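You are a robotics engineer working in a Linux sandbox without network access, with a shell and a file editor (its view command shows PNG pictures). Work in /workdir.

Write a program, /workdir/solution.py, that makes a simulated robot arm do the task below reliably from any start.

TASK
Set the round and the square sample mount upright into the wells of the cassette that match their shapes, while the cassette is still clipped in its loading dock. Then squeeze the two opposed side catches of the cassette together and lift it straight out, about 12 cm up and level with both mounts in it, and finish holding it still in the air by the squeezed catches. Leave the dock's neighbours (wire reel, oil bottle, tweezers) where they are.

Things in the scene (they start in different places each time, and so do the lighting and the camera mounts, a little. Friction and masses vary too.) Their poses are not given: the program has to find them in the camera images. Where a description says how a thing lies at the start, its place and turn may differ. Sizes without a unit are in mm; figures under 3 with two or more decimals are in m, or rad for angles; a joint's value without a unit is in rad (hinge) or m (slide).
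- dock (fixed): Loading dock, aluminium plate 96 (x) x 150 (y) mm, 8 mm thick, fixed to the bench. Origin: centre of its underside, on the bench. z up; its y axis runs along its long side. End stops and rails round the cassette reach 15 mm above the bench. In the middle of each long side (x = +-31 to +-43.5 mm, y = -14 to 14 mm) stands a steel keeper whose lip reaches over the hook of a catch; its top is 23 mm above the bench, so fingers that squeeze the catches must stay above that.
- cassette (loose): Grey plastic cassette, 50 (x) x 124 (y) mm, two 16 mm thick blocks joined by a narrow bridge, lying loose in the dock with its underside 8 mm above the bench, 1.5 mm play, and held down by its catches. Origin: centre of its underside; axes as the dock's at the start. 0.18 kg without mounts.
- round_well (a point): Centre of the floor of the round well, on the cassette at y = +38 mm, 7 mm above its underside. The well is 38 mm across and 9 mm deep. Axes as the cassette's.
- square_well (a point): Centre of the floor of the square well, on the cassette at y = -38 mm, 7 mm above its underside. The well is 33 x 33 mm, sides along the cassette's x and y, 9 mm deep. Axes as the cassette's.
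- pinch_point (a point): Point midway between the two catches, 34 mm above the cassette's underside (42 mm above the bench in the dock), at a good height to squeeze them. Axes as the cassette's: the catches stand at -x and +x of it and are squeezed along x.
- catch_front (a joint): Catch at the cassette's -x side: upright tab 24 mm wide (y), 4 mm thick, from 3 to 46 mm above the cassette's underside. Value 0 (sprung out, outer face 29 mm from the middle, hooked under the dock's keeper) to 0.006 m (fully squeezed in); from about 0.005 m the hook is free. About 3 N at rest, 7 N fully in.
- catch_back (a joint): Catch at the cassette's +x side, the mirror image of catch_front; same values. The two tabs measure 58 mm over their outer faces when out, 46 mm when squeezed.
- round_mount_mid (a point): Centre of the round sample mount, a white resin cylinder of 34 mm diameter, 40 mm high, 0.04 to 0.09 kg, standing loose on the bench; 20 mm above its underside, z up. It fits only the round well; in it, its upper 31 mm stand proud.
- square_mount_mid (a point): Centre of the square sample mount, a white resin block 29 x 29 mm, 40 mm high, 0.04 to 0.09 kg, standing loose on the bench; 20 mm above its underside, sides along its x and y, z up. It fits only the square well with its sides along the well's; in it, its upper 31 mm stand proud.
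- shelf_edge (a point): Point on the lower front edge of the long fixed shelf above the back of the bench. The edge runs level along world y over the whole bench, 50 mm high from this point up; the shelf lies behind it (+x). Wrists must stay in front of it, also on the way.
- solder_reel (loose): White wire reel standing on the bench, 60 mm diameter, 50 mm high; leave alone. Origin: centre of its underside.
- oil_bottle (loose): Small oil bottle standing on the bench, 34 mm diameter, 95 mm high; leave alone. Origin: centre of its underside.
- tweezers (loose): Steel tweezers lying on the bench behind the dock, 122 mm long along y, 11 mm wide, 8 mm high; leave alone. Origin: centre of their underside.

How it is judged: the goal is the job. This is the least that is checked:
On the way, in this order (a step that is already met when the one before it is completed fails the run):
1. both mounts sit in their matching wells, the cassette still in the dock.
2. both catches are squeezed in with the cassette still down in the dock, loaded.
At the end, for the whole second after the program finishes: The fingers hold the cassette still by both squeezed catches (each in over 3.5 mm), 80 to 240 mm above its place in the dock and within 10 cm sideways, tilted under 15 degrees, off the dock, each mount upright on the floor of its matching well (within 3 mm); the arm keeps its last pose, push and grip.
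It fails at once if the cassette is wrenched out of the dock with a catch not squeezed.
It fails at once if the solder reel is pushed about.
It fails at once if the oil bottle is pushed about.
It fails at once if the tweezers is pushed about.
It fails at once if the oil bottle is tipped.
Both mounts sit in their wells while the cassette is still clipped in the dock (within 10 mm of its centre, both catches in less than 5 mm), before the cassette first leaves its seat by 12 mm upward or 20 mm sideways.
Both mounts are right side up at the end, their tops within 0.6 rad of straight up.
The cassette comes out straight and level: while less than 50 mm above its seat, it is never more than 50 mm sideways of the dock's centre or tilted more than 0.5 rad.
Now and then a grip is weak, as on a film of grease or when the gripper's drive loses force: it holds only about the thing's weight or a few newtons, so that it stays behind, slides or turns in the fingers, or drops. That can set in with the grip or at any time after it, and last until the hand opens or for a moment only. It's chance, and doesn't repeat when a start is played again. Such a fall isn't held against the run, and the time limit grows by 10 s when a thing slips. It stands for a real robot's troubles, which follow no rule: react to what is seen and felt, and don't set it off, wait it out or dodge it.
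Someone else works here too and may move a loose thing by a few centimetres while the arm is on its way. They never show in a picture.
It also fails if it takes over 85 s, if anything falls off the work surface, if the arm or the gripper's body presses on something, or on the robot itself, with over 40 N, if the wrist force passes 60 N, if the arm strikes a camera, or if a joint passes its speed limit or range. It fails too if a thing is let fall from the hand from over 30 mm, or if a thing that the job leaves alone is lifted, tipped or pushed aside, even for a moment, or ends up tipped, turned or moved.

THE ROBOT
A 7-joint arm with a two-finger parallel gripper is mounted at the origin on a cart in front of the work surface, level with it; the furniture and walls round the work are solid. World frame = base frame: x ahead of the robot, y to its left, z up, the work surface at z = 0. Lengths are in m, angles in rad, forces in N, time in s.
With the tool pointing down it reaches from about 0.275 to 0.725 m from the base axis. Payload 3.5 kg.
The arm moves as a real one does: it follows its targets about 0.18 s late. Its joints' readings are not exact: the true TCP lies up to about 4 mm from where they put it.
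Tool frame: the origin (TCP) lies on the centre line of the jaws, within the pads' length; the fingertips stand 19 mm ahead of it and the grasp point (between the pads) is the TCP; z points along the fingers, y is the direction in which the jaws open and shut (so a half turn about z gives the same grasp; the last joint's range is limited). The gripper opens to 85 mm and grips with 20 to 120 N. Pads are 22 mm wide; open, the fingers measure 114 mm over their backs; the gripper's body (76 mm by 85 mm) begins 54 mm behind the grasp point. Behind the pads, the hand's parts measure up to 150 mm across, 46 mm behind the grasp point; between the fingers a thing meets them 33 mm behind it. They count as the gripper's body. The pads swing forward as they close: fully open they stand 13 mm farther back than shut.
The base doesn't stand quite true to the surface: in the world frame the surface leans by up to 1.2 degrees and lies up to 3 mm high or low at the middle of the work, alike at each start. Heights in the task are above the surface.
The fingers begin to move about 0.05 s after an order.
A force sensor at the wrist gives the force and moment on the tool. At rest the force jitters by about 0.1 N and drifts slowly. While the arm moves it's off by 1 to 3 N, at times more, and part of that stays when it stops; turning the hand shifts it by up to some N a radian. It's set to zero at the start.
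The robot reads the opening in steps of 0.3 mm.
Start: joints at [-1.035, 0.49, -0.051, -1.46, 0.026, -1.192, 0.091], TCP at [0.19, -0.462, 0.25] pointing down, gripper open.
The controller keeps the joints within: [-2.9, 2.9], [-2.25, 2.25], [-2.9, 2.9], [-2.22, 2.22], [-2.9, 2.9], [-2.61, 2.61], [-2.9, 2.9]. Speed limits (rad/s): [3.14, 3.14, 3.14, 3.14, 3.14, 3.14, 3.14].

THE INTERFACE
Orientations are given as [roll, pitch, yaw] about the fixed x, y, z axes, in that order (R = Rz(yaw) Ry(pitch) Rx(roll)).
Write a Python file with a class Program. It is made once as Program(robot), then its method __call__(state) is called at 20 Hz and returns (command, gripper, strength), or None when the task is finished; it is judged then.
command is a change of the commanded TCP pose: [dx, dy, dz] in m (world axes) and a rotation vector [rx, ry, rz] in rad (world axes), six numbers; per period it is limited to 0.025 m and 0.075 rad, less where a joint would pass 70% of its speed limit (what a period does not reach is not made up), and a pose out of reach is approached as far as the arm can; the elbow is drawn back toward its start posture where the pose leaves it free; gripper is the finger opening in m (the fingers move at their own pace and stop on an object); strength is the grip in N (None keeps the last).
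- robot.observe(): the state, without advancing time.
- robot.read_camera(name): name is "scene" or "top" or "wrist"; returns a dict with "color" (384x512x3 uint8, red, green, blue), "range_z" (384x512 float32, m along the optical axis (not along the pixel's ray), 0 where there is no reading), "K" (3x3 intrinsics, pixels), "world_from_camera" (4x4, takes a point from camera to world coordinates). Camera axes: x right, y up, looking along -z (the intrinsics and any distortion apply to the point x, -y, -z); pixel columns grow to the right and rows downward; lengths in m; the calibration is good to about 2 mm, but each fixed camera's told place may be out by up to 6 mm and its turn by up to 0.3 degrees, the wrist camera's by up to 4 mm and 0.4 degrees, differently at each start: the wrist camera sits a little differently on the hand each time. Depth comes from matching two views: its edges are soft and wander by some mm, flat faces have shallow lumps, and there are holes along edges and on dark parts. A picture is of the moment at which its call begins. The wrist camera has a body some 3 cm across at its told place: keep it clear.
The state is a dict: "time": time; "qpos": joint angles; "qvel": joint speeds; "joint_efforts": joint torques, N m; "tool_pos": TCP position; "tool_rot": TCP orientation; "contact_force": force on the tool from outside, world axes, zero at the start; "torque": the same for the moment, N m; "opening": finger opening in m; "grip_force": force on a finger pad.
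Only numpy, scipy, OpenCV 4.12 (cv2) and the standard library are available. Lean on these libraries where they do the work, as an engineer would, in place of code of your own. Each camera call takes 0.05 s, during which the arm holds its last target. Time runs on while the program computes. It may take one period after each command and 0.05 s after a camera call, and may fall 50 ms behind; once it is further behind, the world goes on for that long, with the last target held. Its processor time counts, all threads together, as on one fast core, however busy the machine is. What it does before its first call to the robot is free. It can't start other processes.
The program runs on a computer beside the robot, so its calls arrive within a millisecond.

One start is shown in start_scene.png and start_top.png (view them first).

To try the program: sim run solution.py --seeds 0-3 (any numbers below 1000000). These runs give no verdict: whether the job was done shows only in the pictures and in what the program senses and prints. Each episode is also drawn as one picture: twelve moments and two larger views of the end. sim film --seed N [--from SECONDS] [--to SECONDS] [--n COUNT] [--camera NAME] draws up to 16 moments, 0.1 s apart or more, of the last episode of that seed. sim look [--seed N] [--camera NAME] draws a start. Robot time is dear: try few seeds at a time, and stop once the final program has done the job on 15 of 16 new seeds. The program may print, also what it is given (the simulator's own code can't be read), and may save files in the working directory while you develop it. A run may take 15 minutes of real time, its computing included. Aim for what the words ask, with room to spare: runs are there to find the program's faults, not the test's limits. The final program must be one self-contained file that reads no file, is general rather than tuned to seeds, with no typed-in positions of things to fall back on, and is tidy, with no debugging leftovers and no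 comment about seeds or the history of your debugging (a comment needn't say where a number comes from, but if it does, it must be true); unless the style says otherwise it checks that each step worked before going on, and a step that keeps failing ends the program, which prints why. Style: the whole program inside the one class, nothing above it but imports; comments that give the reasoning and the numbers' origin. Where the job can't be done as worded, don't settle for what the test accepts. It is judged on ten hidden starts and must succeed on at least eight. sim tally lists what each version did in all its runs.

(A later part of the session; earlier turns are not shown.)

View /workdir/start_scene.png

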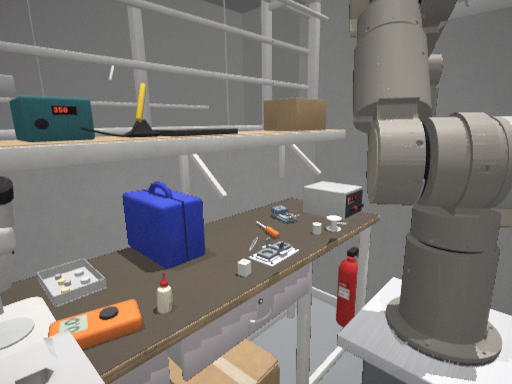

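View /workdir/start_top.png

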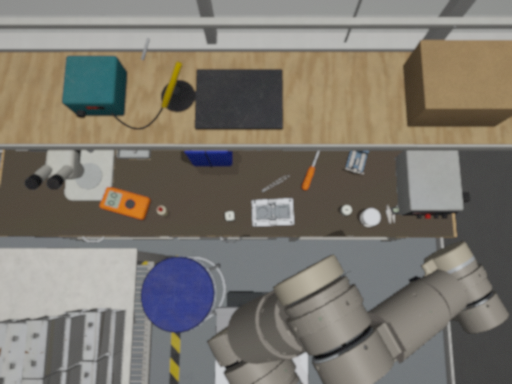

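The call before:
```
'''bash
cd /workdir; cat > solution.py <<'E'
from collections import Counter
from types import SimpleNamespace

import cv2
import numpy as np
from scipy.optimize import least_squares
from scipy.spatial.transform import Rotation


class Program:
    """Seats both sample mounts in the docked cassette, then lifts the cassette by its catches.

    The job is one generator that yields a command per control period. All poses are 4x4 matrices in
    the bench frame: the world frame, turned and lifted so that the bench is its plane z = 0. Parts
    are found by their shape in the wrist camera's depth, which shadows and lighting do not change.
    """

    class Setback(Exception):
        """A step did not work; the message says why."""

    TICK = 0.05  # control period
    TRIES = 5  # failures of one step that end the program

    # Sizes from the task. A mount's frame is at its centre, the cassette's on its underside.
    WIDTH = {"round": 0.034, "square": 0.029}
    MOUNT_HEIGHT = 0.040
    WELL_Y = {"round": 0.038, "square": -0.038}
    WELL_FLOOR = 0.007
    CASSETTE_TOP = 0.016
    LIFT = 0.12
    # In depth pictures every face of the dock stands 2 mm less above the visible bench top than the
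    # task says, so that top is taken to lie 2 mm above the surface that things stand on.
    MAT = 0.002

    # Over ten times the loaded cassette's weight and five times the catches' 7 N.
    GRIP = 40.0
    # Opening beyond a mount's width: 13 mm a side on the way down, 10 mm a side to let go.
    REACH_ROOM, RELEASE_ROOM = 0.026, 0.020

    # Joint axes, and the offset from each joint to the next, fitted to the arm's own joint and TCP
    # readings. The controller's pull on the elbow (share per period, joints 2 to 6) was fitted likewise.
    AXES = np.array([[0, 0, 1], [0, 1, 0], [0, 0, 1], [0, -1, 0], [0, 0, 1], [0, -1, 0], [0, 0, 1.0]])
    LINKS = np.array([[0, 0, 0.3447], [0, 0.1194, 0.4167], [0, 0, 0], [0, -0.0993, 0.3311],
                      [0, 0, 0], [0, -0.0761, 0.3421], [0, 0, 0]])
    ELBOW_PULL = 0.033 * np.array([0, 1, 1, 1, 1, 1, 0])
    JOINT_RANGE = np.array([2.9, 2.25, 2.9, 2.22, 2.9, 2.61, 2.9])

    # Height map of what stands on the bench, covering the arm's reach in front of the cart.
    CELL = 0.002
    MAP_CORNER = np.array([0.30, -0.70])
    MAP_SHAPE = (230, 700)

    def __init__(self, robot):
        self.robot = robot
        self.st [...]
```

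    # ---------------------------------------------------------------- moving

    @staticmethod
    def _ease(count):
        """Minimum-jerk progress; its peak rate is 1.875 times the mean."""
        t = np.arange(1, count + 1) / count
        return t ** 3 * (10 - 15 * t + 6 * t ** 2)

    def _command(self, pose):
        """Spends one period sending the arm to the pose."""
        shift = pose[:3, 3] - self.target[:3, 3]
        turn = Rotation.from_matrix(pose[:3, :3] @ self.target[:3, :3].T).as_rotvec()
        self.target = pose
        yield np.r_[self.bench[:3, :3] @ shift, self.bench[:3, :3] @ turn]

    def _move(self, goal, speed=0.22, limit=15.0):
        """Straight move that stops if the force changes by `limit`. Mean rates of 0.22 m/s and 0.72 rad/s
        peak just below the controller's caps; a load goes slower so that it is not flung if it drops."""
        if self.load is not None:
            speed = min(speed, 0.16)
        change = self._unpack(goal) - self._unpack(self.target)
        distance, angle = np.linalg.norm(change[:3]), np.linalg.norm(change[3:])
        duration, bow = max(distance / speed, 2.4 * np.sqrt(distance), angle / 0.72, self.TICK), 0.0
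        if angle > 0.1:
            duration, bow = self._shelf_safe_timing(goal, duration)
        rest = np.array(self.state["contact_force"])
        for pose in self._path(goal, self._ease(int(np.ceil(duration / self.TICK))), bow):
            yield from self._command(pose)
            push = np.linalg.norm(self.state["contact_force"] - rest)
            if push > limit:
                yield from self._halt()
                raise self.Setback(f"the hand met something ({push:.0f} N)")
            self._check_load()

    def _halt(self, back=0.0):
        """Takes the target back to where the arm is, which cancels the motion that it still owes."""
        here = self.target.copy()
        here[:3, 3] = self._tool()[:3, 3]
        yield from self._command(self._raised(here, back))

    def _travel(self, goal, margin=0.012, berth=0.016, descend=True):
        """Moves to the goal, first rising as far as it takes for the hand and its load to pass `margin`
        above all that stands within `berth` of their way."""
        poses = self._path(goal, np.linspace(0, 1, 40))
        hand = self._hand_points(self.jaws if self.load is None else self.load.opening, self.load)
        sunk = self._sinkage(poses, hand, self._grown(self.heights, berth)) + margin
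        if sunk.max() < 0.001:
            return (yield from self._move(goal))
        level = (poses[:, 2, 3] + sunk).max()
        if level > self.target[2, 3]:
            yield from self._move(self._raised(self.target, level - self.target[2, 3]))
        yield from self._move(self._raised(goal, max(level - goal[2, 3], 0)))
        if descend and level > goal[2, 3]:
            yield from self._move(goal)

    def _settle(self):
        """Waits out the arm's 0.18 s lag, and then until it is still."""
        for tick in range(16):
            before = self._tool()
            yield from self._command(self.target)
            self._check_load()
            if tick >= 3 and np.abs(self._tool() - before).max() < 0.0003:
                return

    def _home_in(self, goal):
        """Trims out half of the sideways error at rest; the rest is friction that the next move undoes."""
        yield from self._settle()
        trimmed = self.target.copy()
        trimmed[:2, 3] += np.clip(goal[:2, 3] - self._tool()[:2, 3], -0.003, 0.003) / 2
        yield from self._command(trimmed)

    def _lower(self, z):
        """Creeps down until something pushes back or the TCP reaches z. The arm is stiff (about 20 N/mm
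        measured) and late, so 14 mm/s is what keeps the touch near 15 N."""
        rest = self.state["contact_force"][2]
        while self.target[2, 3] > z - 0.002:
            yield from self._command(self._raised(self.target, -0.0007))
            if self.state["contact_force"][2] - rest > 4.0 + self._weight_of_load():
                break
            self._check_load()
        yield from self._halt(back=0.0004)

    def _weight_of_load(self):
        """Upper bound of the load's weight, which leaves the sensor on touching down."""
        return 3.5 if self.load.kind == "cassette" else 0.0

    def _await_fingers(self):
        still = 0
        for tick in range(30):
            before = self.state["opening"]
            yield from self._command(self.target)
            still = still + 1 if abs(self.state["opening"] - before) < 0.0004 else 0
            if tick >= 3 and still >= 2:
                return

    @staticmethod
    def _pad_setback(opening):
        """How far the pads stand behind their shut place: a swing on links of 57 mm, which gives the
        task's 13 mm when fully open."""
        return 0.057 - np.sqrt(0.057 ** 2 - (opening / 2 - 0.006) ** 2)

    def _squeeze(self, outer, inner):
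        """Closes slowly from first touch at `outer` to past `inner`. The pads swing forward as they close
        and would press the part down, so the hand backs off by as much and also yields to the force."""
        yield from self._settle()
        self.jaws = outer + 0.007
        yield from self._await_fingers()
        rest = np.array(self.state["contact_force"])
        for opening in np.arange(self.jaws, inner - 0.008, -0.0012):
            self.jaws = opening
            # The arm lags the fingers by about three periods, so it is given the swing that much early.
            now, soon = np.clip([opening - 0.0036, opening - 0.0048], inner - 0.004, outer)
            push = self.state["contact_force"] - rest
            pose = self.target.copy()
            pose[:3, 3] += (5e-6 * (push - np.clip(push, -3, 3))
                            - pose[:3, 2] * (self._pad_setback(now) - self._pad_setback(soon)))
            yield from self._command(pose)
        self.jaws = 0.0
        yield from self._await_fingers()

    # ---------------------------------------------------------------- watching the load

    def _watch_load(self, kind, pose, shot):
        """Notes the load's pose in the hand, and the depth of its pixels to tell a slip by."""
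        points = self._in_hand(shot)
        pixels = self._flat(shot) & (np.abs(points[..., 1]) < 0.01) & (points[..., 2] > -0.03)
        local = self._within(pose, points[pixels])
        pixels[pixels] = (self._distance(kind, local) < 0.003) & ((local[:, 2] > 0.01) | (kind != "cassette"))
        opening = self.state["opening"] if self.load is None else self.load.opening
        self.load = SimpleNamespace(kind=kind, pose=pose, opening=opening, pixels=pixels,
                                    depth=shot.depth[pixels], checked=self.state["time"], slack=0.0)

    def _check_load(self, look=False):
        """The opening is checked every period and the picture four times a second. A firmly held load
        keeps its depth to within 1 mm."""
        load = self.load
        if load is None:
            return
        if not -0.003 < self.state["opening"] - load.opening < load.slack + 0.003:
            raise self.Setback(f"the grip gave way (opening {self.state['opening'] * 1e3:.1f} mm)")
        if look or self.state["time"] - load.checked > 0.24:
            load.checked = self.state["time"]
            depth = self.robot.read_camera("wrist")["range_z"][load.pixels]
            change = np.abs(depth - load.depth)[depth > 0]
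            if len(change) > 30 and np.percentile(change, 70) > 0.003:
                raise self.Setback("it slipped in the fingers")

    def _regauge(self):
        """After a slip or a bump: measures how the load hangs now, or finds that it is gone."""
        kind = self.load.kind
        yield from self._command(self.target)
        self.poses[kind] = self._tool() @ self.load.pose
        if self.state["opening"] < self.load.opening - 0.003:
            self.load = None
            raise self.Setback("it is out of the fingers")
        shot = self._shoot()
        self._watch_load(kind, self._fit_held(shot), shot)
        self.load.slack = 0.02  # known to be weak: fingers pushed apart are no reason to stop again
        self.poses[kind] = self._tool() @ self.load.pose

    # ---------------------------------------------------------------- planning grasps

    def _hand_points(self, opening, load=None):
        """Points on the fingers and on the undersides of links, body, camera and forearm tube, plus a held
        mount. Sizes are the task's, and the links' are from the wrist camera's view of them."""
        def grid(*spans):
            sides = [np.linspace(a, b, int(np.ceil((b - a) / 0.007)) + 1) for a, b in spans]
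            return np.stack(np.meshgrid(*sides), -1).reshape(-1, 3)

        half, tip = opening / 2, 0.019 - self._pad_setback(opening)
        finger = np.vstack([grid((-0.011, 0.011), (half, half + 0.0145), (tip - 0.04, tip)),
                            grid((-0.014, 0.014), (half, half + 0.024), (tip - 0.04,) * 2),
                            grid((-0.019, 0.019), (half, max(half + 0.033, 0.065)), (tip - 0.052,) * 2)])
        tube = grid((0.04, 0.04), (0, 0), (-0.2, -0.06))
        parts = [finger, finger * [1, -1, 1], tube, tube * [-1, 1, 1],
                 grid((-0.038, 0.038), (-0.043, 0.043), (-0.054, -0.054)),
                 grid((0.05, 0.092), (-0.02, 0.045), (-0.104, -0.104))]
        if load is not None:
            side = (-self.WIDTH[load.kind] / 2, self.WIDTH[load.kind] / 2)
            block = grid(side, side, (-self.MOUNT_HEIGHT / 2, self.MOUNT_HEIGHT / 2))
            block = block[self._distance(load.kind, block) < 0.001]
            parts.append(block @ load.pose[:3, :3].T + load.pose[:3, 3])
        return np.vstack(parts)

    def _cells(self, points):
        cells = np.rint((points[..., :2] - self.MAP_CORNER) / self.CELL).astype(int)
        cells = np.clip(cells, 0, np.array(self.MAP_SHAPE) - 1)
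        return cells[..., 0], cells[..., 1]

    def _disc(self, radius):
        return cv2.getStructuringElement(cv2.MORPH_ELLIPSE, (2 * round(radius / self.CELL) + 1,) * 2)

    def _grown(self, heights, berth):
        """The map with everything widened by `berth`. Depth misses the oil bottle's thin spout and its far
        side, so whatever tops the loaded dock counts as 8 mm wider and at least as tall as the bottle."""
        tall = np.where(heights > 0.068, np.maximum(heights, 0.098), 0)
        return np.maximum(cv2.dilate(heights, self._disc(berth)), cv2.dilate(tall, self._disc(berth + 0.008)))

    def _sinkage(self, poses, hand, heights):
        """How deep the hand's points reach into the height map at each pose (negative when clear)."""
        points = hand @ poses[:, :3, :3].transpose(0, 2, 1) + poses[:, None, :3, 3]
        return (heights[self._cells(points)] - points[..., 2]).max(1)

    def _erase(self, heights, mount):
        """Takes a mount out of a height map, leaving what is lower (the dock) or higher beside it."""
        cells = np.stack(np.indices(self.MAP_SHAPE), -1) * self.CELL + self.MAP_CORNER
        near = np.linalg.norm(cells - mount[:2, 3], axis=-1) < 0.03
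        near &= heights < mount[2, 3] + 0.029
        beneath = 0 if self.backdrop is None or heights is self.backdrop else self.backdrop[near]
        heights[near] = np.minimum(heights[near], beneath)

    def _cost(self, poses, opening, heights):
        """Price of each tool pose: infinite if out of reach or touching, and the higher the closer it comes
        to the shelf or a neighbour and the more it leans."""
        cost = np.full(poses.shape[:-2], np.inf)
        upright = self._tilt(poses) < 0.9
        if upright.any():
            poses = poses[upright]
            gap = self._shelf_gap(poses)
            price = np.where(gap > 0.003, 4 * np.clip(1 - gap / 0.03, 0, None) ** 2, np.inf) + 1.5 * self._tilt(poses)
            hand = self._hand_points(opening)
            for berth, fine in ((0.002, np.inf), (0.006, 3.0), (0.010, 1.0), (0.016, 0.4)):
                price += np.where(self._sinkage(poses, hand, self._grown(heights, berth)) > -0.0015, fine, 0)
            cost[upright] = price
        return cost

    def _grip_on_mount(self, lean):
        """Tool pose in a mount's frame, leaning about the jaws' axis so that the pads stay flat on it.
        Upright, the fingertips end 5 mm above the cassette; a leaning hand backs off to keep its pads'
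        lower corners as clear, also of the bench under a fallen mount."""
        back = min(0.028 * np.sin(lean) ** 2, 0.013)
        return self._pose([0, 0, 0.0135 * np.cos(lean)], pitch=lean) @ self._pose([0, 0, back], roll=np.pi)

    def _plan_transfer(self, kind, turn_price=0.2):
        """Chooses one grip that suits both picking the mount and setting it into its well. A fallen mount
        is picked leaning about 45 degrees to its top and set in leaning 45 degrees the other way; where
        that cannot be reached, it is first laid along the bench, from where it can."""
        heights = self.heights.copy()
        self._erase(heights, self.poses[kind])
        plan = self._pair_grasps(kind, self._well(kind), heights, turn_price)
        if plan is None and self.poses[kind][2, 2] < 0.9:
            spot = self._lying_rest(kind, heights)
            plan = self._pair_grasps(kind, spot, heights, turn_price)
            if plan is not None:
                plan.spot = spot @ plan.turn
        if plan is None:
            raise self.Setback("no grasp keeps clear of the shelf and the neighbours")
        return plan

    def _pair_grasps(self, kind, goal, heights, turn_price):
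        """Cheapest combination of a turn about the mount's axis at the pick, one at the goal, and a lean."""
        step = np.pi / 12 if kind == "round" else np.pi / 2
        turns = np.array([self._pose(yaw=yaw) for yaw in np.arange(0, 2 * np.pi, step)])
        leans = np.r_[np.arange(0.1, 0.55, 0.1), 0.7, 0.79, 0.87, 1.2, np.pi / 2, 1.95, 2.27, 2.36, 2.44]
        if self.poses[kind][2, 2] > 0.99:
            leans = leans[:5]
        grips = np.array([self._grip_on_mount(lean) for lean in np.r_[-leans, 0, leans]])
        picks, places = (pose @ turns[:, None] @ grips for pose in (self.poses[kind], goal))
        pick_cost = self._cost(picks, self.WIDTH[kind] + self.REACH_ROOM, heights)
        pick_cost += turn_price * np.abs(self._heading(picks) - self._heading(self.target))
        place_cost = self._cost(places, self.WIDTH[kind] + self.RELEASE_ROOM, heights)
        place_cost += 2 * np.abs(turns[:, :1, 0])  # jaws across the cassette keep the fingers from the catches
        total = pick_cost[:, None] + place_cost + 0.2 * np.abs(self._heading(picks)[:, None] - self._heading(places))
        if not np.isfinite(total.min()):
            return None
        i, j, k = np.unravel_index(total.argmin(), total.shape)
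        return SimpleNamespace(pick=picks[i, k], grip=turns[i] @ grips[k], turn=turns[j] @ turns[i].T, spot=None)

    def _free_places(self, near, room, count, heights):
        """The places nearest to a pose, on a 10 mm grid, with `room` of bare bench all round."""
        bare = cv2.morphologyEx(self.bare, cv2.MORPH_CLOSE, self._disc(0.03)) & (heights == 0)
        roomy = cv2.distanceTransform(bare, cv2.DIST_L2, 3) * self.CELL > room
        places = np.argwhere(roomy[::5, ::5]) * 5 * self.CELL + self.MAP_CORNER
        if not len(places):
            raise self.Setback("there is no free place on the bench")
        return places[np.argsort(np.linalg.norm(places - near[:2, 3], axis=1))[:count]]

    def _nearest_rest(self, kind):
        """Where to put a slipping mount: close by, on whichever face is most nearly down."""
        now = self.poses[kind]
        axis = now[:3, 2]
        standing = abs(axis[2]) > 0.7
        if standing:
            up = axis * np.sign(axis[2])
        else:
            up = np.cross(axis, self.target[:3, 1])
            up *= np.sign(up[2])
        rest = np.eye(4)
        rest[:3, :3] = Rotation.align_vectors([[0, 0, 1]], [up])[0].as_matrix() @ now[:3, :3]
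        rest[2, 3] = (self.MOUNT_HEIGHT if standing else self.WIDTH[kind]) / 2
        rests = np.array([self._pose([*xy, 0]) @ rest for xy in self._free_places(now, 0.036, 80, self.heights)])
        cost = self._cost(rests @ np.linalg.inv(self.load.pose), self.WIDTH[kind] + self.RELEASE_ROOM, self.heights)
        cost += 20 * np.linalg.norm(rests[:, :2, 3] - now[:2, 3], axis=1)
        return rests[cost.argmin()] if np.isfinite(cost.min()) else None

    def _lying_rest(self, kind, heights):
        """A pose on its side, along the bench, from which the mount can be picked at 45 degrees."""
        rests = np.array([self._pose([*xy, self.WIDTH[kind] / 2], pitch=np.pi / 2, yaw=yaw)
                          for xy in self._free_places(self.poses[kind], 0.05, 300, heights)[::3]
                          for yaw in (-np.pi / 2, np.pi / 2)])
        grips = np.array([self._grip_on_mount(-0.79), self._pose(yaw=np.pi) @ self._grip_on_mount(0.79)])
        cost = self._cost(rests[:, None] @ grips, self.WIDTH[kind] + self.REACH_ROOM, heights).min(1)
        return rests[np.argmin(cost + 5 * np.linalg.norm(rests[:, :2, 3] - self.poses[kind][:2, 3], axis=1))]

    def _plan_pinch(self):
        """Tool pose in the cassette's frame. 2 mm above the pinch point the fingertips stay 4 mm above the
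        keepers. The hand leans about the jaws' axis only if the shelf calls for it."""
        options = np.array([self._pose([0, 0, 0.036 + 0.008 * abs(lean)], pitch=lean, yaw=yaw) @ self._pose(roll=np.pi)
                            for yaw in (-np.pi / 2, np.pi / 2) for lean in np.linspace(-0.3, 0.3, 7)])
        poses = self.poses["cassette"] @ options
        gap = self._shelf_gap(poses)
        cost = (4 * np.clip(1 - gap / 0.025, 0, None) ** 2 + 3 * self._tilt(poses)
                + 0.2 * np.abs(self._heading(poses) - self._heading(self.target)))
        if gap[cost.argmin()] < 0:
            raise self.Setback("the catches cannot be reached with the wrist in front of the shelf")
        return options[cost.argmin()]

    # ---------------------------------------------------------------- pictures

    @staticmethod
    def _back_project(depth, intrinsics, camera):
        rows, columns = np.indices(depth.shape, np.float32)
        (fx, _, cx), (_, fy, cy) = intrinsics[:2].tolist()
        return cv2.transform(cv2.merge([(columns - cx) / fx * depth, (cy - rows) / fy * depth, -depth]), camera[:3])

    def _project(self, view, points):
        """Pixel row, column and depth of points; what is out of the picture lands on its border."""
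        ahead = self._within(view.camera, points) * [1, -1, -1]
        pixels = np.rint(ahead @ view.shot.K[:2].T / np.maximum(ahead[:, 2:], 1e-3)).astype(int)[:, ::-1]
        return *np.clip(pixels, 0, np.array(view.shot.depth.shape) - 1).T, ahead[:, 2]

    def _find_shelf(self):
        """The shelf's front face is the nearest thing well above the bench in the scene camera."""
        picture = self.robot.read_camera("scene")
        points = self._back_project(picture["range_z"], picture["K"], picture["world_from_camera"])
        x, y, z = points[picture["range_z"] > 0].T
        x = x[(x > 0.35) & (np.abs(y) < 0.3) & (z > 0.25) & (z < 0.6)]
        if len(x) < 200:
            raise self.Setback("the shelf is not to be seen")
        return float(np.median(x[x < np.percentile(x, 2) + 0.01]))

    def _shoot(self):
        state = self.robot.observe()
        picture = self.robot.read_camera("wrist")
        mounting = np.linalg.inv(self._pose(state["tool_pos"], *state["tool_rot"])) @ picture["world_from_camera"]
        return SimpleNamespace(state=state, mounting=mounting, K=picture["K"], color=picture["color"],
                               depth=cv2.medianBlur(picture["range_z"], 3))

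    def _in_hand(self, shot):
        """A wrist picture's points in the tool frame."""
        return self._back_project(shot.depth, shot.K, self._pose(self.camera_shift) @ shot.mounting)

    @staticmethod
    def _flat(shot):
        """Pixels not on a depth edge (slope under 2.5), where soft depth would invent points in mid-air."""
        step = cv2.morphologyEx(shot.depth, cv2.MORPH_GRADIENT, np.ones((3, 3), np.uint8))
        return (shot.depth > 0) & (step < 5 * shot.depth / shot.K[0, 0])

    def _calibrate_camera(self, shots):
        """Corrects the camera's told place by its view of the open fingers: the pads' inner faces are
        symmetric in y, their edges are at x = 11 mm (half their width), and the top of the right finger's
        elbow is at z = -48.8 mm (mean of its readings over several starts)."""
        points = np.vstack([self._in_hand(shot)[shot.depth > 0] for shot in shots])
        x, y, z = points[points[:, 2] < 0.02].T
        pad = (z > -0.025) & (z < -0.003)
        dy = np.mean([np.median(y[pad & (np.abs(x) < 0.006) & (side * y > 0)]) for side in (-1, 1)])
        dx = np.median(x[pad & (np.abs(y - dy - 0.046) < 0.0017)]) - 0.011
        elbow = (np.abs(y - dy - 0.058) < 0.002) & (np.abs(x - dx) < 0.005) & (np.abs(z + 0.048) < 0.012)
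        shift = -np.array([dx, dy, np.median(z[elbow]) + 0.0488])
        self.camera_shift = np.where(np.abs(shift) < 0.006, shift, 0)  # more than the task allows is a misreading

    def _fit_plane(self, points, band):
        """Slopes and height of the bench top from the points within `band` of z = 0, outliers trimmed.
        With too little bench in view it is taken to be where it is expected."""
        points = points[(np.abs(points[:, 2]) < band) & (points[:, 0] > self.MAP_CORNER[0])].astype(float)
        if len(points) < 300:
            return np.zeros(3)
        for _ in range(6):
            terms = np.c_[points[:, :2], np.ones(len(points))]
            plane = np.linalg.lstsq(terms, points[:, 2], rcond=None)[0]
            miss = points[:, 2] - terms @ plane
            points = points[np.abs(miss) < 2.2 * miss.std()]
        return plane

    def _level_bench(self, shots):
        clouds = [cv2.transform(self._in_hand(s), self._tool(s.state)[:3])[::4, ::4].reshape(-1, 3) for s in shots]
        slope_x, slope_y, height = self._fit_plane(np.vstack(clouds), 0.02)
        self.bench = self._pose([0, 0, height - self.MAT], roll=slope_y, pitch=-slope_x)

    def _look(self):
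        yield from self._settle()
        return self._interpret(self._shoot())

    def _interpret(self, shot):
        """Turns a wrist picture into bench-frame points and enters them in the map. What tilt the bench
        still shows is the camera's or the joints' error, and is turned out about the TCP. `floor` is the
        bench's height by this view, `clear` masks out hand and load, `solid` depth edges as well."""
        tool, in_hand = self._tool(shot.state), self._in_hand(shot)
        x, y, z = cv2.split(in_hand)
        between = (np.abs(y) < shot.state["opening"] / 2 - 0.004) & (z > -0.03)
        own = (shot.depth > 0) & (np.abs(x) < 0.045) & (np.abs(y) < 0.09) & (z < 0.021) & ~between
        if self.load is not None:
            own |= np.linalg.norm(in_hand - self.load.pose[:3, 3].astype(np.float32), axis=2) < 0.032
        clear = cv2.dilate(own.astype(np.uint8), np.ones((11, 11), np.uint8)) == 0
        solid = clear & self._flat(shot)
        rough = cv2.transform(in_hand, self._raised(tool, -self.MAT)[:3])
        slope_x, slope_y, height = self._fit_plane(rough[solid][::16], 0.005)
        floor = slope_x * tool[0, 3] + slope_y * tool[1, 3] + height
        tool[:3, :3] = self._pose(roll=-slope_y, pitch=slope_x)[:3, :3] @ tool[:3, :3]
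        view = SimpleNamespace(shot=shot, points=cv2.transform(in_hand, tool[:3]), floor=floor, clear=clear,
                               solid=solid, camera=tool @ self._pose(self.camera_shift) @ shot.mounting)
        self._update_map(view)
        return view

    def _update_map(self, view):
        """Forgets what the camera now sees through, and adds what it sees."""
        rows, columns = np.nonzero(self.heights)
        tops = np.c_[np.c_[rows, columns] * self.CELL + self.MAP_CORNER, self.heights[rows, columns] + view.floor]
        v, u, depth = self._project(view, tops)
        nearest = cv2.erode(view.shot.depth, np.ones((5, 5), np.uint8), borderValue=0)
        gone = (nearest[v, u] > depth + 0.008) & (depth > 0.05)
        self.heights[rows[gone], columns[gone]] = 0
        points = view.points[view.solid] - np.float32([0, 0, view.floor])
        points = points[(points[:, 0] > self.MAP_CORNER[0]) & (points[:, 2] > 0) & (points[:, 2] < 0.3)]
        raised = points[:, 2] > self.MAT + 0.002  # low enough to catch the tweezers
        np.maximum.at(self.heights, self._cells(points[raised]), points[raised, 2])
        self.bare[self._cells(points[~raised])] = 1

    # ---------------------------------------------------------------- shapes

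    @staticmethod
    def _box_distance(points, half):
        outside = np.abs(points) - half
        return np.linalg.norm(np.maximum(outside, 0), axis=-1) + np.minimum(outside.max(-1), 0)

    def _distance(self, kind, points):
        """Signed distance from a part's surface, in its frame. The cassette counts with its seated mounts and
        with the bridge and the spring housing on it, whose sizes were read from depth pictures."""
        if kind == "cassette":
            parts = [self._box_distance(np.abs(points - [0, 0, 0.008]) - [0, 0.038, 0], [0.025, 0.024, 0.008]),
                     self._box_distance(points - [0, 0, 0.008], [0.017, 0.02, 0.008]),
                     self._box_distance(points - [0, 0, 0.018], [0.012, 0.0075, 0.008])]
            return np.min(parts + [self._distance(k, points - self._in_cassette(k)[:3, 3]) for k in self.seated], 0)
        half = [self.WIDTH[kind] / 2, self.MOUNT_HEIGHT / 2]
        if kind == "square":
            return self._box_distance(points, half[:1] + half)
        return self._box_distance(np.stack([np.hypot(points[..., 0], points[..., 1]), points[..., 2]], -1), half)

    def _outline_distance(self, xy):
        """Signed distance from the outline of the cassette's top face: two blocks, each with its well."""
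        blocks = self._box_distance(np.abs(xy) - [0, 0.038], [0.025, 0.024])
        wells = np.minimum(np.linalg.norm(xy - [0, self.WELL_Y["round"]], axis=-1) - 0.019,
                           self._box_distance(xy - [0, self.WELL_Y["square"]], 0.0165))
        return np.maximum(blocks, -wells)

    def _fit_solid(self, kind, points, starts, free=(0, 1, 2, 3, 4, 5)):
        """Fits a part's shape to points, from the best of the start poses. `free` picks from x, y, z and the
        turns about them. `share` is the share of points that end up on the surface."""
        points = points[::max(1, len(points) // 400)].astype(float)
        free = list(free)

        def misses(pose):
            return self._distance(kind, self._within(pose, points))

        def moved(p):
            change = np.zeros(6)
            change[free] = p
            pose = start.copy()
            pose[:3, :3] = cv2.Rodrigues(change[3:] * 40)[0] @ start[:3, :3]  # turns as arcs at 25 mm
            pose[:3, 3] += change[:3]
            return pose

        start = min(starts, key=lambda pose: np.minimum(np.abs(misses(pose)), 0.004).mean())
        p = np.zeros(len(free))
        for loss, scale in (("cauchy", 0.0015), ("arctan", 0.001)):
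            # The faint pull toward the start settles what the points leave open, like a cylinder's spin.
            p = least_squares(lambda p: np.r_[misses(moved(p)), 0.3 * p], p, loss=loss, f_scale=scale,
                              x_scale=0.002, ftol=1e-3, gtol=None, max_nfev=20).x
        return SimpleNamespace(pose=moved(p), share=np.mean(np.abs(misses(moved(p))) < 0.0015))

    # ---------------------------------------------------------------- finding the parts

    def _find_cassette(self, views):
        """Slides the dock's relief (catches and keepers, top face, wells and rails, plate) over the map in
        steps of 6 degrees; the outline fit then tells the round well from the square one."""
        reach = 45  # cells, to the plate's corners
        offsets = np.stack(np.meshgrid(*[np.arange(-reach, reach + 1) * self.CELL] * 2, indexing="ij"), -1)
        heights = cv2.copyMakeBorder(np.minimum(self.heights, 0.03), *[reach] * 4, cv2.BORDER_CONSTANT)
        matches = []
        for yaw in np.arange(-np.pi / 2, np.pi / 2, np.pi / 30):
            xy = offsets @ self._pose(yaw=yaw)[:2, :2]
            relief = np.select([self._box_distance(xy, [0.043, 0.012]) < 0, self._outline_distance(xy) < 0,
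                                self._box_distance(xy, [0.029, 0.066]) < 0, self._box_distance(xy, [0.048, 0.075]) < 0],
                               [0.026, 0.024, 0.015, 0.008]).astype(np.float32)
            misfit, _, cell, _ = cv2.minMaxLoc(cv2.matchTemplate(heights, relief, cv2.TM_SQDIFF))
            matches.append((misfit, cell[::-1], yaw))
        _, cell, yaw = min(matches)
        guess = self._pose([*(np.array(cell) * self.CELL + self.MAP_CORNER), 0.008], yaw=yaw)
        view = min(views, key=lambda view: self._apart(view.camera, guess))
        best = min((self._fit_cassette(view, guess @ self._pose(yaw=flip)) for flip in (0, np.pi)),
                   key=lambda fit: fit.miss)
        if best.miss > 0.0012:  # a true fit misses by about half of this
            raise self.Setback("the cassette is not to be seen")
        return best.pose

    def _fit_cassette(self, view, guess):
        """Refines the cassette's place and turn from the contour half-way down its wells, which blur in
        the depth does not shift."""
        local = self._within(guess, view.points)
        face = local[view.solid & (np.abs(local[..., 2] - self.CASSETTE_TOP) < 0.005)]
        face = face[self._outline_distance(face[:, :2]) < -0.002, 2]
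        if len(face) < 100:
            raise self.Setback("the cassette is not where it was")
        top, half_depth = float(np.median(face)), (self.CASSETTE_TOP - self.WELL_FLOOR) / 2
        above = local[..., 2] - (top - half_depth)
        usable = view.clear & (view.shot.depth > 0)
        # Contours beside a catch or a mount are theirs, not the cassette's.
        usable &= cv2.dilate(np.where(usable, above, 0), np.ones((9, 9), np.uint8)) < 2 * half_depth
        edge = []
        for a, b in ((np.s_[1:], np.s_[:-1]), (np.s_[:, 1:], np.s_[:, :-1])):
            crossed = usable[a] & usable[b] & (above[a] * above[b] < 0)
            share = (above[a][crossed] / (above[a][crossed] - above[b][crossed]))[:, None]
            edge.append(local[a][crossed] * (1 - share) + local[b][crossed] * share)
        edge = np.vstack(edge).astype(float)
        edge = edge[(np.abs(edge[:, 0]) < 0.032) & (np.abs(np.abs(edge[:, 1]) - 0.043) < 0.025)]
        if len(edge) < 100:
            raise self.Setback("too little of the cassette's outline is in view")
        # A contour ray either meets a wall facing the camera or grazes the top of one facing away.
        eye = self._within(guess, view.camera[:3, 3])
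        rays = np.stack([edge, edge + (eye - edge) * half_depth / (eye[2] - edge[:, 2:])])[..., :2]

        def misses(p):
            turn = np.array([[np.cos(p[2]), -np.sin(p[2])], [np.sin(p[2]), np.cos(p[2])]])
            return self._outline_distance((rays - p[:2]) @ turn).min(0)

        p = np.zeros(3)
        for scale in (0.003, 0.001):
            p = least_squares(misses, p, loss="cauchy", f_scale=scale, x_scale=[1, 1, 25], ftol=1e-4).x
        return SimpleNamespace(pose=guess @ self._pose([p[0], p[1], top - self.CASSETTE_TOP], yaw=p[2]),
                               miss=np.minimum(np.abs(misses(p)), 0.003).mean())

    def _standing_mounts(self, view):
        """Yields each flat top in full view that has a mount's height and area (841 or 908 mm2). The fourth
        moment of its points gives its turn and its squareness: 0.43 for a square, 0 for a disc."""
        above = view.points[..., 2] - view.floor
        raised = (view.shot.depth > 0) & view.clear & (above > self.MOUNT_HEIGHT - 0.006)
        count, labels, stats, _ = cv2.connectedComponentsWithStats(raised.astype(np.uint8))
        cut_off = cv2.erode(view.clear.astype(np.uint8), np.ones((5, 5), np.uint8), borderValue=0) == 0
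        for label in range(1, count):
            if not 250 < stats[label, cv2.CC_STAT_AREA] < 9000:
                continue
            blob = labels == label
            top = np.median(above[blob])
            if cut_off[blob].any() or abs(top - self.MOUNT_HEIGHT) > 0.003 or above[blob].max() > top + 0.005:
                continue
            face = view.points[blob & (above > top - 0.004)][:, :2]
            moments = cv2.moments(cv2.convexHull(face * 1000))
            if not 600 < moments["m00"] < 1250:
                continue
            centre = np.array([moments["m10"], moments["m01"]]) / moments["m00"] / 1000
            spokes = (face - centre) @ [1, 1j]
            corners = -np.mean(spokes ** 4) / np.mean(np.abs(spokes) ** 4)
            pose = self._pose([*centre, view.floor + top - self.MOUNT_HEIGHT / 2], yaw=np.angle(corners) / 4)
            sight = view.camera[:3, 3] - pose[:3, 3]
            yield SimpleNamespace(pose=pose, squareness=abs(corners), slant=np.arccos(sight[2] / np.linalg.norm(sight)))

    def _standing_near(self, kind, view, known, radius):
        poses = [s.pose for s in self._standing_mounts(view)
                 if (s.squareness > 0.18) == (kind == "square") and self._apart(s.pose, known) < radius]
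        return min(poses, key=lambda pose: self._apart(pose, known), default=None)

    def _relocate(self, kind, view):
        """Updates a mount's pose from a close view and returns how far off it was."""
        known = self.poses[kind]
        if known[2, 2] > 0.999 and known[2, 3] < self.MOUNT_HEIGHT / 2 + 0.005:
            pose = self._standing_near(kind, view, known, 0.08)
            if pose is None:
                raise self.Setback("it is not where it was")
            # Of the turns that look alike, keep the one nearest to the turn it had.
            turn = Rotation.from_matrix(known[:3, :3].T @ pose[:3, :3]).as_rotvec()[2]
            turn = (turn + np.pi / 4) % (np.pi / 2) - np.pi / 4 if kind == "square" else 0.0
            pose[:3, :3] = (known @ self._pose(yaw=turn))[:3, :3]
        else:
            pose = self._refit_stray(kind, view, known)
        self.poses[kind] = pose
        return self._apart(pose, known)

    def _novel(self, kind, view):
        """Pixels that stand above the backdrop and are not on the other mount."""
        beneath = cv2.dilate(self.backdrop, self._disc(0.002))[self._cells(view.points)]
        novel = view.solid & (view.points[..., 2] - view.floor > beneath + 0.007) & (view.points[..., 2] < 0.1)
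        other, = self.WIDTH.keys() - {kind}
        novel[novel] = self._distance(other, self._within(self.poses[other], view.points[novel])) > 0.006
        return novel & (view.points[..., 0] > self.MAP_CORNER[0])

    def _find_stray(self, kind, view):
        """Pose of a mount however it lies, up to which end is its top; None if it is not in view."""
        standing = self._standing_near(kind, view, self.poses[kind], 0.3)
        if standing is not None:
            return standing
        novel = self._novel(kind, view)
        count, labels = cv2.connectedComponents(cv2.dilate(novel.astype(np.uint8), np.ones((5, 5), np.uint8)))
        fits = []
        for label in range(1, count):
            points = view.points[novel & (labels == label)]
            if len(points) < 250 or not 0.022 < np.ptp(points[:, :2], axis=0).max() < 0.065:
                continue
            top = np.percentile(points[:, 2], 90)
            centre = points[points[:, 2] > top - 0.008, :2].mean(0)
            for pitch, drop in ((0, self.MOUNT_HEIGHT / 2), (0.6, 0.022), (np.pi / 2, self.WIDTH[kind] / 2)):
                starts = [self._pose([*centre, top - drop], pitch=pitch, yaw=yaw)
                          for yaw in np.arange(0, 2 * np.pi, np.pi / 12)]
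                fit = self._fit_solid(kind, points, starts)
                lowest = fit.pose[2, 3] - view.floor - self._half_height(kind, fit.pose)
                if lowest > -0.004:  # no part of it can be under the bench
                    fits.append(fit)
        best = max(fits, key=lambda fit: fit.share, default=None)
        return self._trued(kind, best.pose) if best is not None and best.share > 0.7 else None

    def _half_height(self, kind, pose):
        across = np.hypot(*pose[2, :2]) if kind == "round" else np.abs(pose[2, :2]).sum()
        return (self.WIDTH[kind] * across + self.MOUNT_HEIGHT * abs(pose[2, 2])) / 2

    def _trued(self, kind, pose):
        """Spins a leaning round mount's frame until its y axis, which the jaws can take, is level."""
        if kind == "round" and abs(pose[2, 2]) < 0.99:
            return pose @ self._pose(yaw=np.arctan2(-pose[2, 1], -pose[2, 0]))
        return pose

    def _refit_stray(self, kind, view, known):
        points = view.points[self._novel(kind, view)]
        points = points[np.linalg.norm(points - known[:3, 3], axis=1) < 0.04]
        fit = self._fit_solid(kind, points, [known]) if len(points) > 200 else None
        if fit is None or fit.share < 0.6:
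            raise self.Setback("it is not where it was")
        return self._trued(kind, fit.pose)

    def _top_end_up(self, pose, view):
        """The pose with its z axis toward the mount's top, which has a dark specimen in its middle."""
        flipped = pose @ self._pose(roll=np.pi)
        if pose[:3, 2] @ (view.camera[:3, 3] - pose[:3, 3]) < 0:
            pose, flipped = flipped, pose
        grey = cv2.cvtColor(view.shot.color, cv2.COLOR_RGB2GRAY)
        spots = np.mgrid[-0.01:0.0101:0.001, -0.01:0.0101:0.001].reshape(2, -1).T
        face = np.c_[spots, np.full(len(spots), self.MOUNT_HEIGHT / 2)] @ pose[:3, :3].T + pose[:3, 3]
        shade, radius = grey[self._project(view, face)[:2]], np.linalg.norm(spots, axis=1)
        marked = np.percentile(shade[radius < 0.005], 5) < 0.85 * np.percentile(shade[np.abs(radius - 0.009) < 0.001], 30)
        return pose if marked else flipped

    def _fit_held(self, shot):
        """The load's pose in the hand. The pads centre and align it, which leaves two slides and the turn
        about the jaws' axis to find, from a slice of points between the fingers."""
        kind, known = self.load.kind, self.load.pose.copy()
        known[1, 3] = 0
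        points = self._in_hand(shot)[shot.depth > 0]
        points = points[(np.abs(points[:, 1]) < 0.008) & (points[:, 2] > -0.03)]
        points = points[self._distance(kind, self._within(known, points)) < 0.022]
        if len(points) < 200:
            return known
        down = -self.target[2, :3] * [1, 0, 1]
        starts = [self._pose(slide * down, pitch=pitch) @ known
                  for slide in np.arange(0, 0.025, 0.003) for pitch in (0, -0.15, 0.15, -0.3, 0.3)]
        fit = self._fit_solid(kind, points, starts, free=(0, 2, 4))
        return fit.pose if fit.share > 0.4 else known

    def _is_seated(self, kind, view):
        """Whether a level top stands over the well's centre, 40 mm above its floor."""
        local = self._within(self._well(kind), view.points[view.solid])
        face = local[(np.hypot(local[:, 0], local[:, 1]) < 0.011) & (local[:, 2] > 0), 2]
        return len(face) > 50 and np.percentile(np.abs(face - self.MOUNT_HEIGHT / 2), 80) < 0.0025
E
cat > devtail.py <<'E'


import pickle, time as _t
Base = Program
class Program(Base):
    INJECT={}
    def __init__(s, robot):
        super().__init__(robot); s.log=[]; s.shots=[]; s.n=None; s.mingap=1
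        np.set_printoptions(precision=2,suppress=True,linewidth=150)
    def tamper(s,r): return r
    def __call__(s, st):
        if s.n is None: s.n=int(s.robot.read_camera('top')['world_from_camera'][0,3]*1e7)%100000; print('id',s.n)
        try: r=super().__call__(st)
        except Exception:
            import traceback; print(traceback.format_exc()); r=None
        g=s._arm(np.array(st['qpos'])[None])[3][0]
        if g<s.mingap: s.mingap,s.tg=g,st['time']
        s.log.append(dict(st,target=s.target,tool=s._tool(),gap=g,slip=None))
        if r is None:
            F=np.array([np.linalg.norm(l['contact_force']) for l in s.log])
            print('min gap %.1f at %.1f shelf %.4f'%(s.mingap*1e3,s.tg,s.shelf_x),'shift',s.camera_shift*1e3,'F %.0f at %.1f'%(F.max(),s.log[F.argmax()]['time']),'open %.1f'%(st['opening']*1e3),'tcp z %.0f'%(s._tool()[2,3]*1e3))
            pickle.dump(dict(log=s.log,shots=s.shots,bench=s.bench,shift=s.camera_shift,poses=s.poses,seat=s.seat,heights=s.heights,backdrop=s.backdrop,bare=s.bare,home=s.home,shelf=s.shelf_x),open('d/r_%d.pkl'%s.n,'wb'))
            return None
        return s.tamper(r)
    def _shoot(s):
        x=super()._shoot(); x.load=None if s.load is None else (s.load.kind,s.load.pose.copy()); x.poses=dict(s.poses); x.heights=s.heights.copy(); x.seated=set(s.seated); s.shots.append(x); return x
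    def _fit_cassette(s,v,g):
        f=super()._fit_cassette(v,g); s._say(f'  cassette {f.pose[:3,3]*1e3} yaw {np.degrees(np.arctan2(f.pose[1,0],f.pose[0,0])):.1f} miss {f.miss*1e3:.2f} floor {v.floor*1e3:.1f}') if s.seat is not None else 0; return f
    def _fit_held(s,v):
        t=_t.process_time();p=super()._fit_held(v); o=s.load.pose; s._say(f'  held {p[:3,3]*1e3} was {o[:3,3]*1e3} turned {np.degrees(Rotation.from_matrix(p[:3,:3]@o[:3,:3].T).as_rotvec())} cpu {_t.process_time()-t:.2f}'); return p
    def _relocate(s,k,v):
        r=super()._relocate(k,v)
        if r>.0015: s._say(f'  {k} at {s.poses[k][:3,3]*1e3} axis {s.poses[k][:3,2]} off {r*1e3:.1f}')
        return r
    def _plan_transfer(s,k,*a,**kw):
        t=_t.process_time();p=super()._plan_transfer(k,*a,**kw)
        if kw: s._say(f'  plan {k} {s._unpack(p.pick)} gap {s._shelf_gap(p.pick[None])*1e3} spot {None if p.spot is None else p.spot[:3,2:].T.ravel()} cpu {_t.process_time()-t:.2f}')
        return p
    def _top_end_up(s,p,v):
        r=super()._top_end_up(p,v); s._say(f'  found at {r[:3,3]*1e3} axis {r[:3,2]}'); return r
    def _search_cassette(s):
        yield from super()._search_cassette(); r=np.linalg.inv(s.seat)@s.poses['cassette']; s._say(f'  cassette found {r[:3,3]*1e3} {np.degrees(Rotation.from_matrix(r[:3,:3]).as_rotvec())}')
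    def _put_down(s,*a,**kw):
        r=yield from super()._put_down(*a,**kw); s._say(f'  put down short {r*1e3:.1f} off {(s.poses[s.load.kind]-a[0])[:2,3]*1e3}'); return r
E
time bash mk.sh 19-22
```

```text
seed 19: stopped at 82.69 s: the program stopped with an error, or used up its computing time (82.69 s, 0.74 s of it while the program computed)
  peaks (forces smoothed over 0.04 s; joint_speed as a share of its limit): {'wrist_N': 28.45, 'joint_speed': 0.4}
  printed:
    Traceback (most recent call last):
      File "/workdir/dev.py", line 1163, in __call__
        pickle.dump(dict(log=s.log,shots=s.shots,bench=s.bench,shift=s.camera_shift,poses=s.poses,seat=s.seat,heights=s.heights,backdrop=s.backdrop,bare=s.bare,home=s.home,shelf=s.shelf_x),open('d/r_%d.pkl'%s.n,'wb'))
        ~~~~~~~~~~~^^^^^^^^^^^^^^^^^^^^^^^^^^^^^^^^^^^^^^^^^^^^^^^^^^^^^^^^^^^^^^^^^^^^^^^^^^^^^^^^^^^^^^^^^^^^^^^^^^^^^^^^^^^^^^^^^^^^^^^^^^^^^^^^^^^^^^^^^^^^^^^^^^^^^^^^^^^^^^^^^^^^^^^^^^^^^^^^^^^^^^^^^^^^^^^^^^^^^^
    OSError: [Errno 27] File too large
    id 73750
     10.2 s    round at [491.64 269.34  19.05] axis [0. 0. 1.] off 2.0
     10.2 s    plan round [ 0.49  0.27  0.03  0.2   0.01 -1.5 ] gap [69.56] spot None cpu 0.26
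     15.9 s    cassette [513.66  60.77   7.23] yaw -23.0 miss 0.34 floor -0.8
     15.9 s    held [ 4.08  0.   13.76] was [ 2.63 -0.   14.07] turned [0.   0.41 0.  ] cpu 0.02
     18.7 s    put down short 0.1 off [0.16 0.43]
     20.0 s  round: in its well
     22.5 s    plan square [ 0.48 -0.35  0.03  0.    0.   -1.65] gap [26.05] spot None cpu 0.11
     30.3 s    cassette [514.88  60.76   7.72] yaw -23.7 miss 0.44 floor -0.2
     30.3 s    held [ 1.97  0.   13.44] was [-0.  -0.  13.5] turned [-0.    0.41  0.  ] cpu 0.02
     33.5 s    put down short 0.2 off [0.1  0.47]
     34.8 s  square: in its well
     35.8 s    cassette [514.63  60.85   7.69] yaw -23.2 miss 0.39 floor -0.2
     39.8 s  cassette: the hand met something (11 N)
     39.8 s    held [ 0.36  0.   38.63] was [ 0.46 -0.24 38.41] turned [0.   0.54 0.  ] cpu 0.07
     40.8 s    put down short -0.3 off [0.99 0.36]
     40.8 s  cassette: put it back for a fresh grip
     44.9 s    cassette found [0. 0. 0.] [ 0.  0. -0.]
     47.1 s    cassette [514.25  60.55   7.78] yaw -23.2 miss 0.48 floor -0.2
     51.1 s  cassette: the hand met something (12 N)
     51.2 s    held [ 0.56  0.   39.96] was [-0.71 -0.22 39.61] turned [-0.   -0.12  0.  ] cpu 0.08
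     52.1 s    put down short -0.3 off [0.95 0.2 ]
     52.1 s  cassette: put it back for a fresh grip
     55.1 s    cassette found [0. 0. 0.] [ 0.  0. -0.]
     57.1 s    cassette [514.89  59.14   7.85] yaw -22.9 miss 0.42 floor -0.1
     61.3 s  cassette: the hand met something (14 N)
     61.4 s    held [ 0.78  0.   39.35] was [-0.55 -0.17 38.99] turned [-0.  -0.1 -0. ] cpu 0.05
     62.3 s    put down short -0.3 off [0.43 0.76]
     62.3 s  cassette: put it back for a fresh grip
     65.3 s    cassette found [0. 0. 0.] [ 0.  0. -0.]
     67.4 s    cassette [514.08  59.67   7.9 ] yaw -23.2 miss 0.40 floor -0.1
     71.7 s  cassette: the hand met something (13 N)
     71.7 s    held [ 1.03  0.   39.26] was [-0.51 -0.12 38.89] turned [-0.   -0.19  0.  ] cpu 0.05
     72.5 s    put down short -0.3 off [0.11 0.84]
     72.5 s  cassette: put it back for a fresh grip
     75.5 s    cassette found [0. 0. 0.] [ 0.  0. -0.]
     77.6 s    cassette [513.55  59.82   7.82] yaw -23.1 miss 0.47 floor -0.1
     81.9 s  cassette: the hand met something (13 N)
     81.9 s    held [ 0.8  0.  39.2] was [-0.51 -0.15 38.93] turned [-0.   -0.18  0.  ] cpu 0.06
     82.7 s    put down short -0.2 off [-0.04  0.53]
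     82.7 s  cassette: put it back for a fresh grip
     82.7 s  giving up: cassette: failed 5 times
    min gap 26.5 at 23.2 shelf 0.6212 shift [ 0.65  2.16 -0.67] F 30 at 40.9 open 43.0 tcp z 47
seed 20: stopped at 87.07 s: the program stopped with an error, or used up its computing time (87.07 s, 1.02 s of it while the program computed)
  peaks (forces smoothed over 0.04 s; joint_speed as a share of its limit): {'wrist_N': 24.58, 'joint_speed': 0.37}; upsets: ['round_mount was moved 26 mm at 5.9 s']
  printed:
    Traceback (most recent call last):
      File "/workdir/dev.py", line 1163, in __call__
        pickle.dump(dict(log=s.log,shots=s.shots,bench=s.bench,shift=s.camera_shift,poses=s.poses,seat=s.seat,heights=s.heights,backdrop=s.backdrop,bare=s.bare,home=s.home,shelf=s.shelf_x),open('d/r_%d.pkl'%s.n,'wb'))
        ~~~~~~~~~~~^^^^^^^^^^^^^^^^^^^^^^^^^^^^^^^^^^^^^^^^^^^^^^^^^^^^^^^^^^^^^^^^^^^^^^^^^^^^^^^^^^^^^^^^^^^^^^^^^^^^^^^^^^^^^^^^^^^^^^^^^^^^^^^^^^^^^^^^^^^^^^^^^^^^^^^^^^^^^^^^^^^^^^^^^^^^^^^^^^^^^^^^^^^^^^^^^^^^^^
    OSError: [Errno 27] File too large
    id 23956
     10.7 s    plan round [ 0.52  0.32  0.03  0.2   0.03 -1.42] gap [24.33] spot None cpu 0.28
     16.6 s    cassette [527.74  40.82   9.31] yaw 0.8 miss 0.33 floor 1.2
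     16.6 s    held [ 2.49  0.   14.02] was [ 2.63 -0.   14.07] turned [-0.   0.3  0. ] cpu 0.03
     19.3 s    put down short 0.5 off [ 0.37 -0.66]
     20.6 s  round: in its well
     23.1 s    plan square [ 0.58 -0.31  0.04 -0.25 -0.31 -0.67] gap [35.65] spot None cpu 0.08
     30.6 s    cassette [528.94  41.02  10.2 ] yaw 0.5 miss 0.45 floor 2.1
     30.6 s    held [-4.93  0.   15.6 ] was [-4.84 -0.   15.7 ] turned [ 0.    0.13 -0.  ] cpu 0.04
     33.8 s    put down short -3.2 off [ 0.6  -0.15]
     35.0 s  square: in its well
     36.5 s    cassette [528.27  41.1    9.37] yaw 0.7 miss 0.44 floor 1.3
     40.5 s  cassette: the hand met something (11 N)
     40.6 s    held [ 0.18  0.   38.29] was [-0.4   0.15 38.66] turned [-0.    0.09 -0.  ] cpu 0.08
     41.4 s    put down short 2.1 off [ 0.95 -0.76]
     41.4 s  cassette: put it back for a fresh grip
     44.9 s    cassette found [ 0. -0.  0.] [ 0.  0. -0.]
     47.5 s    cassette [528.24  39.77   9.45] yaw 0.7 miss 0.37 floor 1.4
     51.9 s  cassette: the hand met something (11 N)
     51.9 s    held [ 0.31  0.   39.49] was [-0.27  1.25 39.83] turned [-0.    0.19  0.  ] cpu 0.06
     52.7 s    put down short 2.0 off [ 0.67 -0.56]
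     52.7 s  cassette: put it back for a fresh grip
     56.3 s    cassette found [ 0. -0.  0.] [ 0.  0. -0.]
     59.0 s    cassette [528.34  40.33   9.52] yaw 0.7 miss 0.39 floor 1.4
     63.2 s  cassette: the hand met something (12 N)
     63.3 s    held [ 0.05  0.   39.56] was [-0.27  1.21 39.84] turned [ 0.    0.11 -0.  ] cpu 0.07
     64.1 s    put down short 2.0 off [ 1.04 -0.51]
     64.1 s  cassette: put it back for a fresh grip
     67.7 s    cassette found [ 0. -0.  0.] [ 0.  0. -0.]
     70.3 s    cassette [528.23  40.41   9.5 ] yaw 0.7 miss 0.38 floor 1.4
     74.7 s  cassette: the hand met something (12 N)
     74.7 s    held [ 0.2   0.   39.49] was [-0.27  1.25 39.84] turned [-0.    0.06 -0.  ] cpu 0.08
     75.6 s    put down short 2.0 off [ 1.45 -0.62]
     75.6 s  cassette: put it back for a fresh grip
     79.2 s    cassette found [ 0. -0.  0.] [ 0.  0. -0.]
     81.9 s    cassette [528.25  40.23   9.51] yaw 0.8 miss 0.43 floor 1.4
     86.2 s  cassette: the hand met something (11 N)
     86.3 s    held [-0.44  0.   39.46] was [-0.27  1.25 39.84] turned [-0.    0.15  0.  ] cpu 0.09
     87.1 s    put down short 2.1 off [ 1.   -0.39]
     87.1 s  cassette: put it back for a fresh grip
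     87.1 s  giving up: cassette: failed 5 times
    min gap 23.6 at 15.2 shelf 0.6179 shift [-0.4   0.12  0.04] F 25 at 75.7 open 43.0 tcp z 49
seed 21: ran (42.6 s, 1.1 s of it while the program computed)
  peaks (forces smoothed over 0.04 s; joint_speed as a share of its limit): {'wrist_N': 14.12, 'joint_speed': 0.49}
  printed:
    id 48579
      9.2 s    plan round [ 0.47  0.26  0.03  0.01 -0.1   0.13] gap [103.43] spot None cpu 0.24
     15.8 s    cassette [541.43  74.6    8.73] yaw -22.1 miss 0.34 floor 0.6
     15.8 s    held [-1.37  0.   13.59] was [-1.34 -0.   13.64] turned [-0.    0.12 -0.  ] cpu 0.03
     19.0 s    put down short 0.4 off [0.  0.6]
     20.2 s  round: in its well
     22.9 s    plan square [ 0.44 -0.28  0.03  0.   -0.    1.89] gap [65.87] spot None cpu 0.11
     29.7 s    cassette [542.11  74.41   9.15] yaw -21.4 miss 0.35 floor 1.0
     29.7 s    held [-0.82  0.   13.33] was [ 0.  -0.  13.5] turned [-0.   0.4  0. ] cpu 0.03
     32.7 s    put down short 0.2 off [0.47 0.5 ]
     34.0 s  square: in its well
     34.6 s    cassette [542.19  74.83   8.88] yaw -21.8 miss 0.36 floor 0.9
     41.1 s  done: holding the loaded cassette by its catches
    min gap 23.2 at 17.1 shelf 0.6221 shift [-1.6   0.26  0.01] F 15 at 19.1 open 43.0 tcp z 166
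seed 22: stopped at 85.00 s: out of time (85.0 s, 1.51 s of it while the program computed)
  peaks (forces smoothed over 0.04 s; joint_speed as a share of its limit): {'wrist_N': 31.93, 'joint_speed': 0.38}
  printed:
    id 82527
     10.3 s    square at [514.23 225.75  19.3 ] axis [0. 0. 1.] off 1.6
     10.3 s    plan square [ 0.51  0.23  0.03 -0.    0.   -0.6 ] gap [45.21] spot None cpu 0.10
     16.7 s    cassette [515.93 -22.47   7.67] yaw 7.6 miss 0.40 floor -0.2
     16.7 s    held [ 0.24  0.   13.17] was [ 0.  -0.  13.5] turned [-0.    0.85  0.  ] cpu 0.02
     19.7 s    put down short -0.4 off [ 0.21 -0.41]
     21.0 s  square: in its well
     22.7 s    plan round [ 0.49 -0.27  0.03 -0.    0.   -1.34] gap [24.02] spot None cpu 0.26
     30.1 s    cassette [516.22 -22.76   7.61] yaw 8.1 miss 0.51 floor -0.3
     30.1 s    held [-0.78  0.   13.95] was [ 0.  -0.  13.5] turned [0.   0.34 0.  ] cpu 0.02
     32.8 s    put down short -0.4 off [ 0.13 -0.65]
     34.1 s  round: in its well
     34.7 s    cassette [516.27 -22.05   7.61] yaw 7.9 miss 0.48 floor -0.2
     38.7 s  cassette: the hand met something (12 N)
     38.7 s    held [ 1.31  0.   39.33] was [-0.16 -0.07 38.68] turned [-0.    0.32  0.  ] cpu 0.06
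     39.9 s    put down short -0.6 off [ 1.28 -0.55]
     39.9 s  cassette: put it back for a fresh grip
     43.3 s    cassette found [-0. -0.  0.] [ 0.  0. -0.]
     45.9 s    cassette [517.01 -22.26   7.68] yaw 8.2 miss 0.41 floor -0.2
     49.9 s  cassette: the hand met something (12 N)
     50.0 s    held [ 0.87  0.   40.51] was [-0.41  0.2  39.83] turned [0.   0.31 0.  ] cpu 0.07
     51.1 s    put down short -0.5 off [ 1.18 -0.28]
     51.1 s  cassette: put it back for a fresh grip
     54.6 s    cassette found [-0. -0.  0.] [ 0.  0. -0.]
     57.2 s    cassette [515.81 -22.38   7.72] yaw 7.9 miss 0.52 floor -0.1
     61.5 s  cassette: the hand met something (13 N)
     61.5 s    held [ 0.91  0.   40.55] was [-0.56  0.77 39.88] turned [0.   0.24 0.  ] cpu 0.06
     62.4 s    put down short -0.4 off [ 0.79 -0.19]
     62.4 s  cassette: put it back for a fresh grip
     65.8 s    cassette found [-0. -0.  0.] [ 0.  0. -0.]
     68.4 s    cassette [515.86 -21.73   7.71] yaw 7.6 miss 0.36 floor -0.2
     72.4 s  cassette: the hand met something (12 N)
     72.5 s    held [ 1.12  0.   40.54] was [-0.54  0.8  39.86] turned [0.   0.31 0.  ] cpu 0.05
     73.7 s    put down short -0.5 off [ 1.14 -0.49]
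     73.7 s  cassette: put it back for a fresh grip
     77.1 s    cassette found [-0. -0.  0.] [ 0.  0. -0.]
     79.8 s    cassette [515.28 -22.59   7.72] yaw 7.8 miss 0.37 floor -0.2
     84.1 s  cassette: the hand met something (13 N)
     84.1 s    held [ 0.87  0.   40.48] was [-0.54  0.78 39.87] turned [-0.    0.24 -0.  ] cpu 0.07
seed 19 drawn, picture: /workdir/pics/film_37_19.png
seed 20 drawn, picture: /workdir/pics/film_37_20.png
seed 21 drawn, picture: /workdir/pics/film_37_21.png
seed 22 drawn, picture: /workdir/pics/film_37_22.png
4 run

real	4m17.978s
user	0m0.062s
sys	0m0.039s
```

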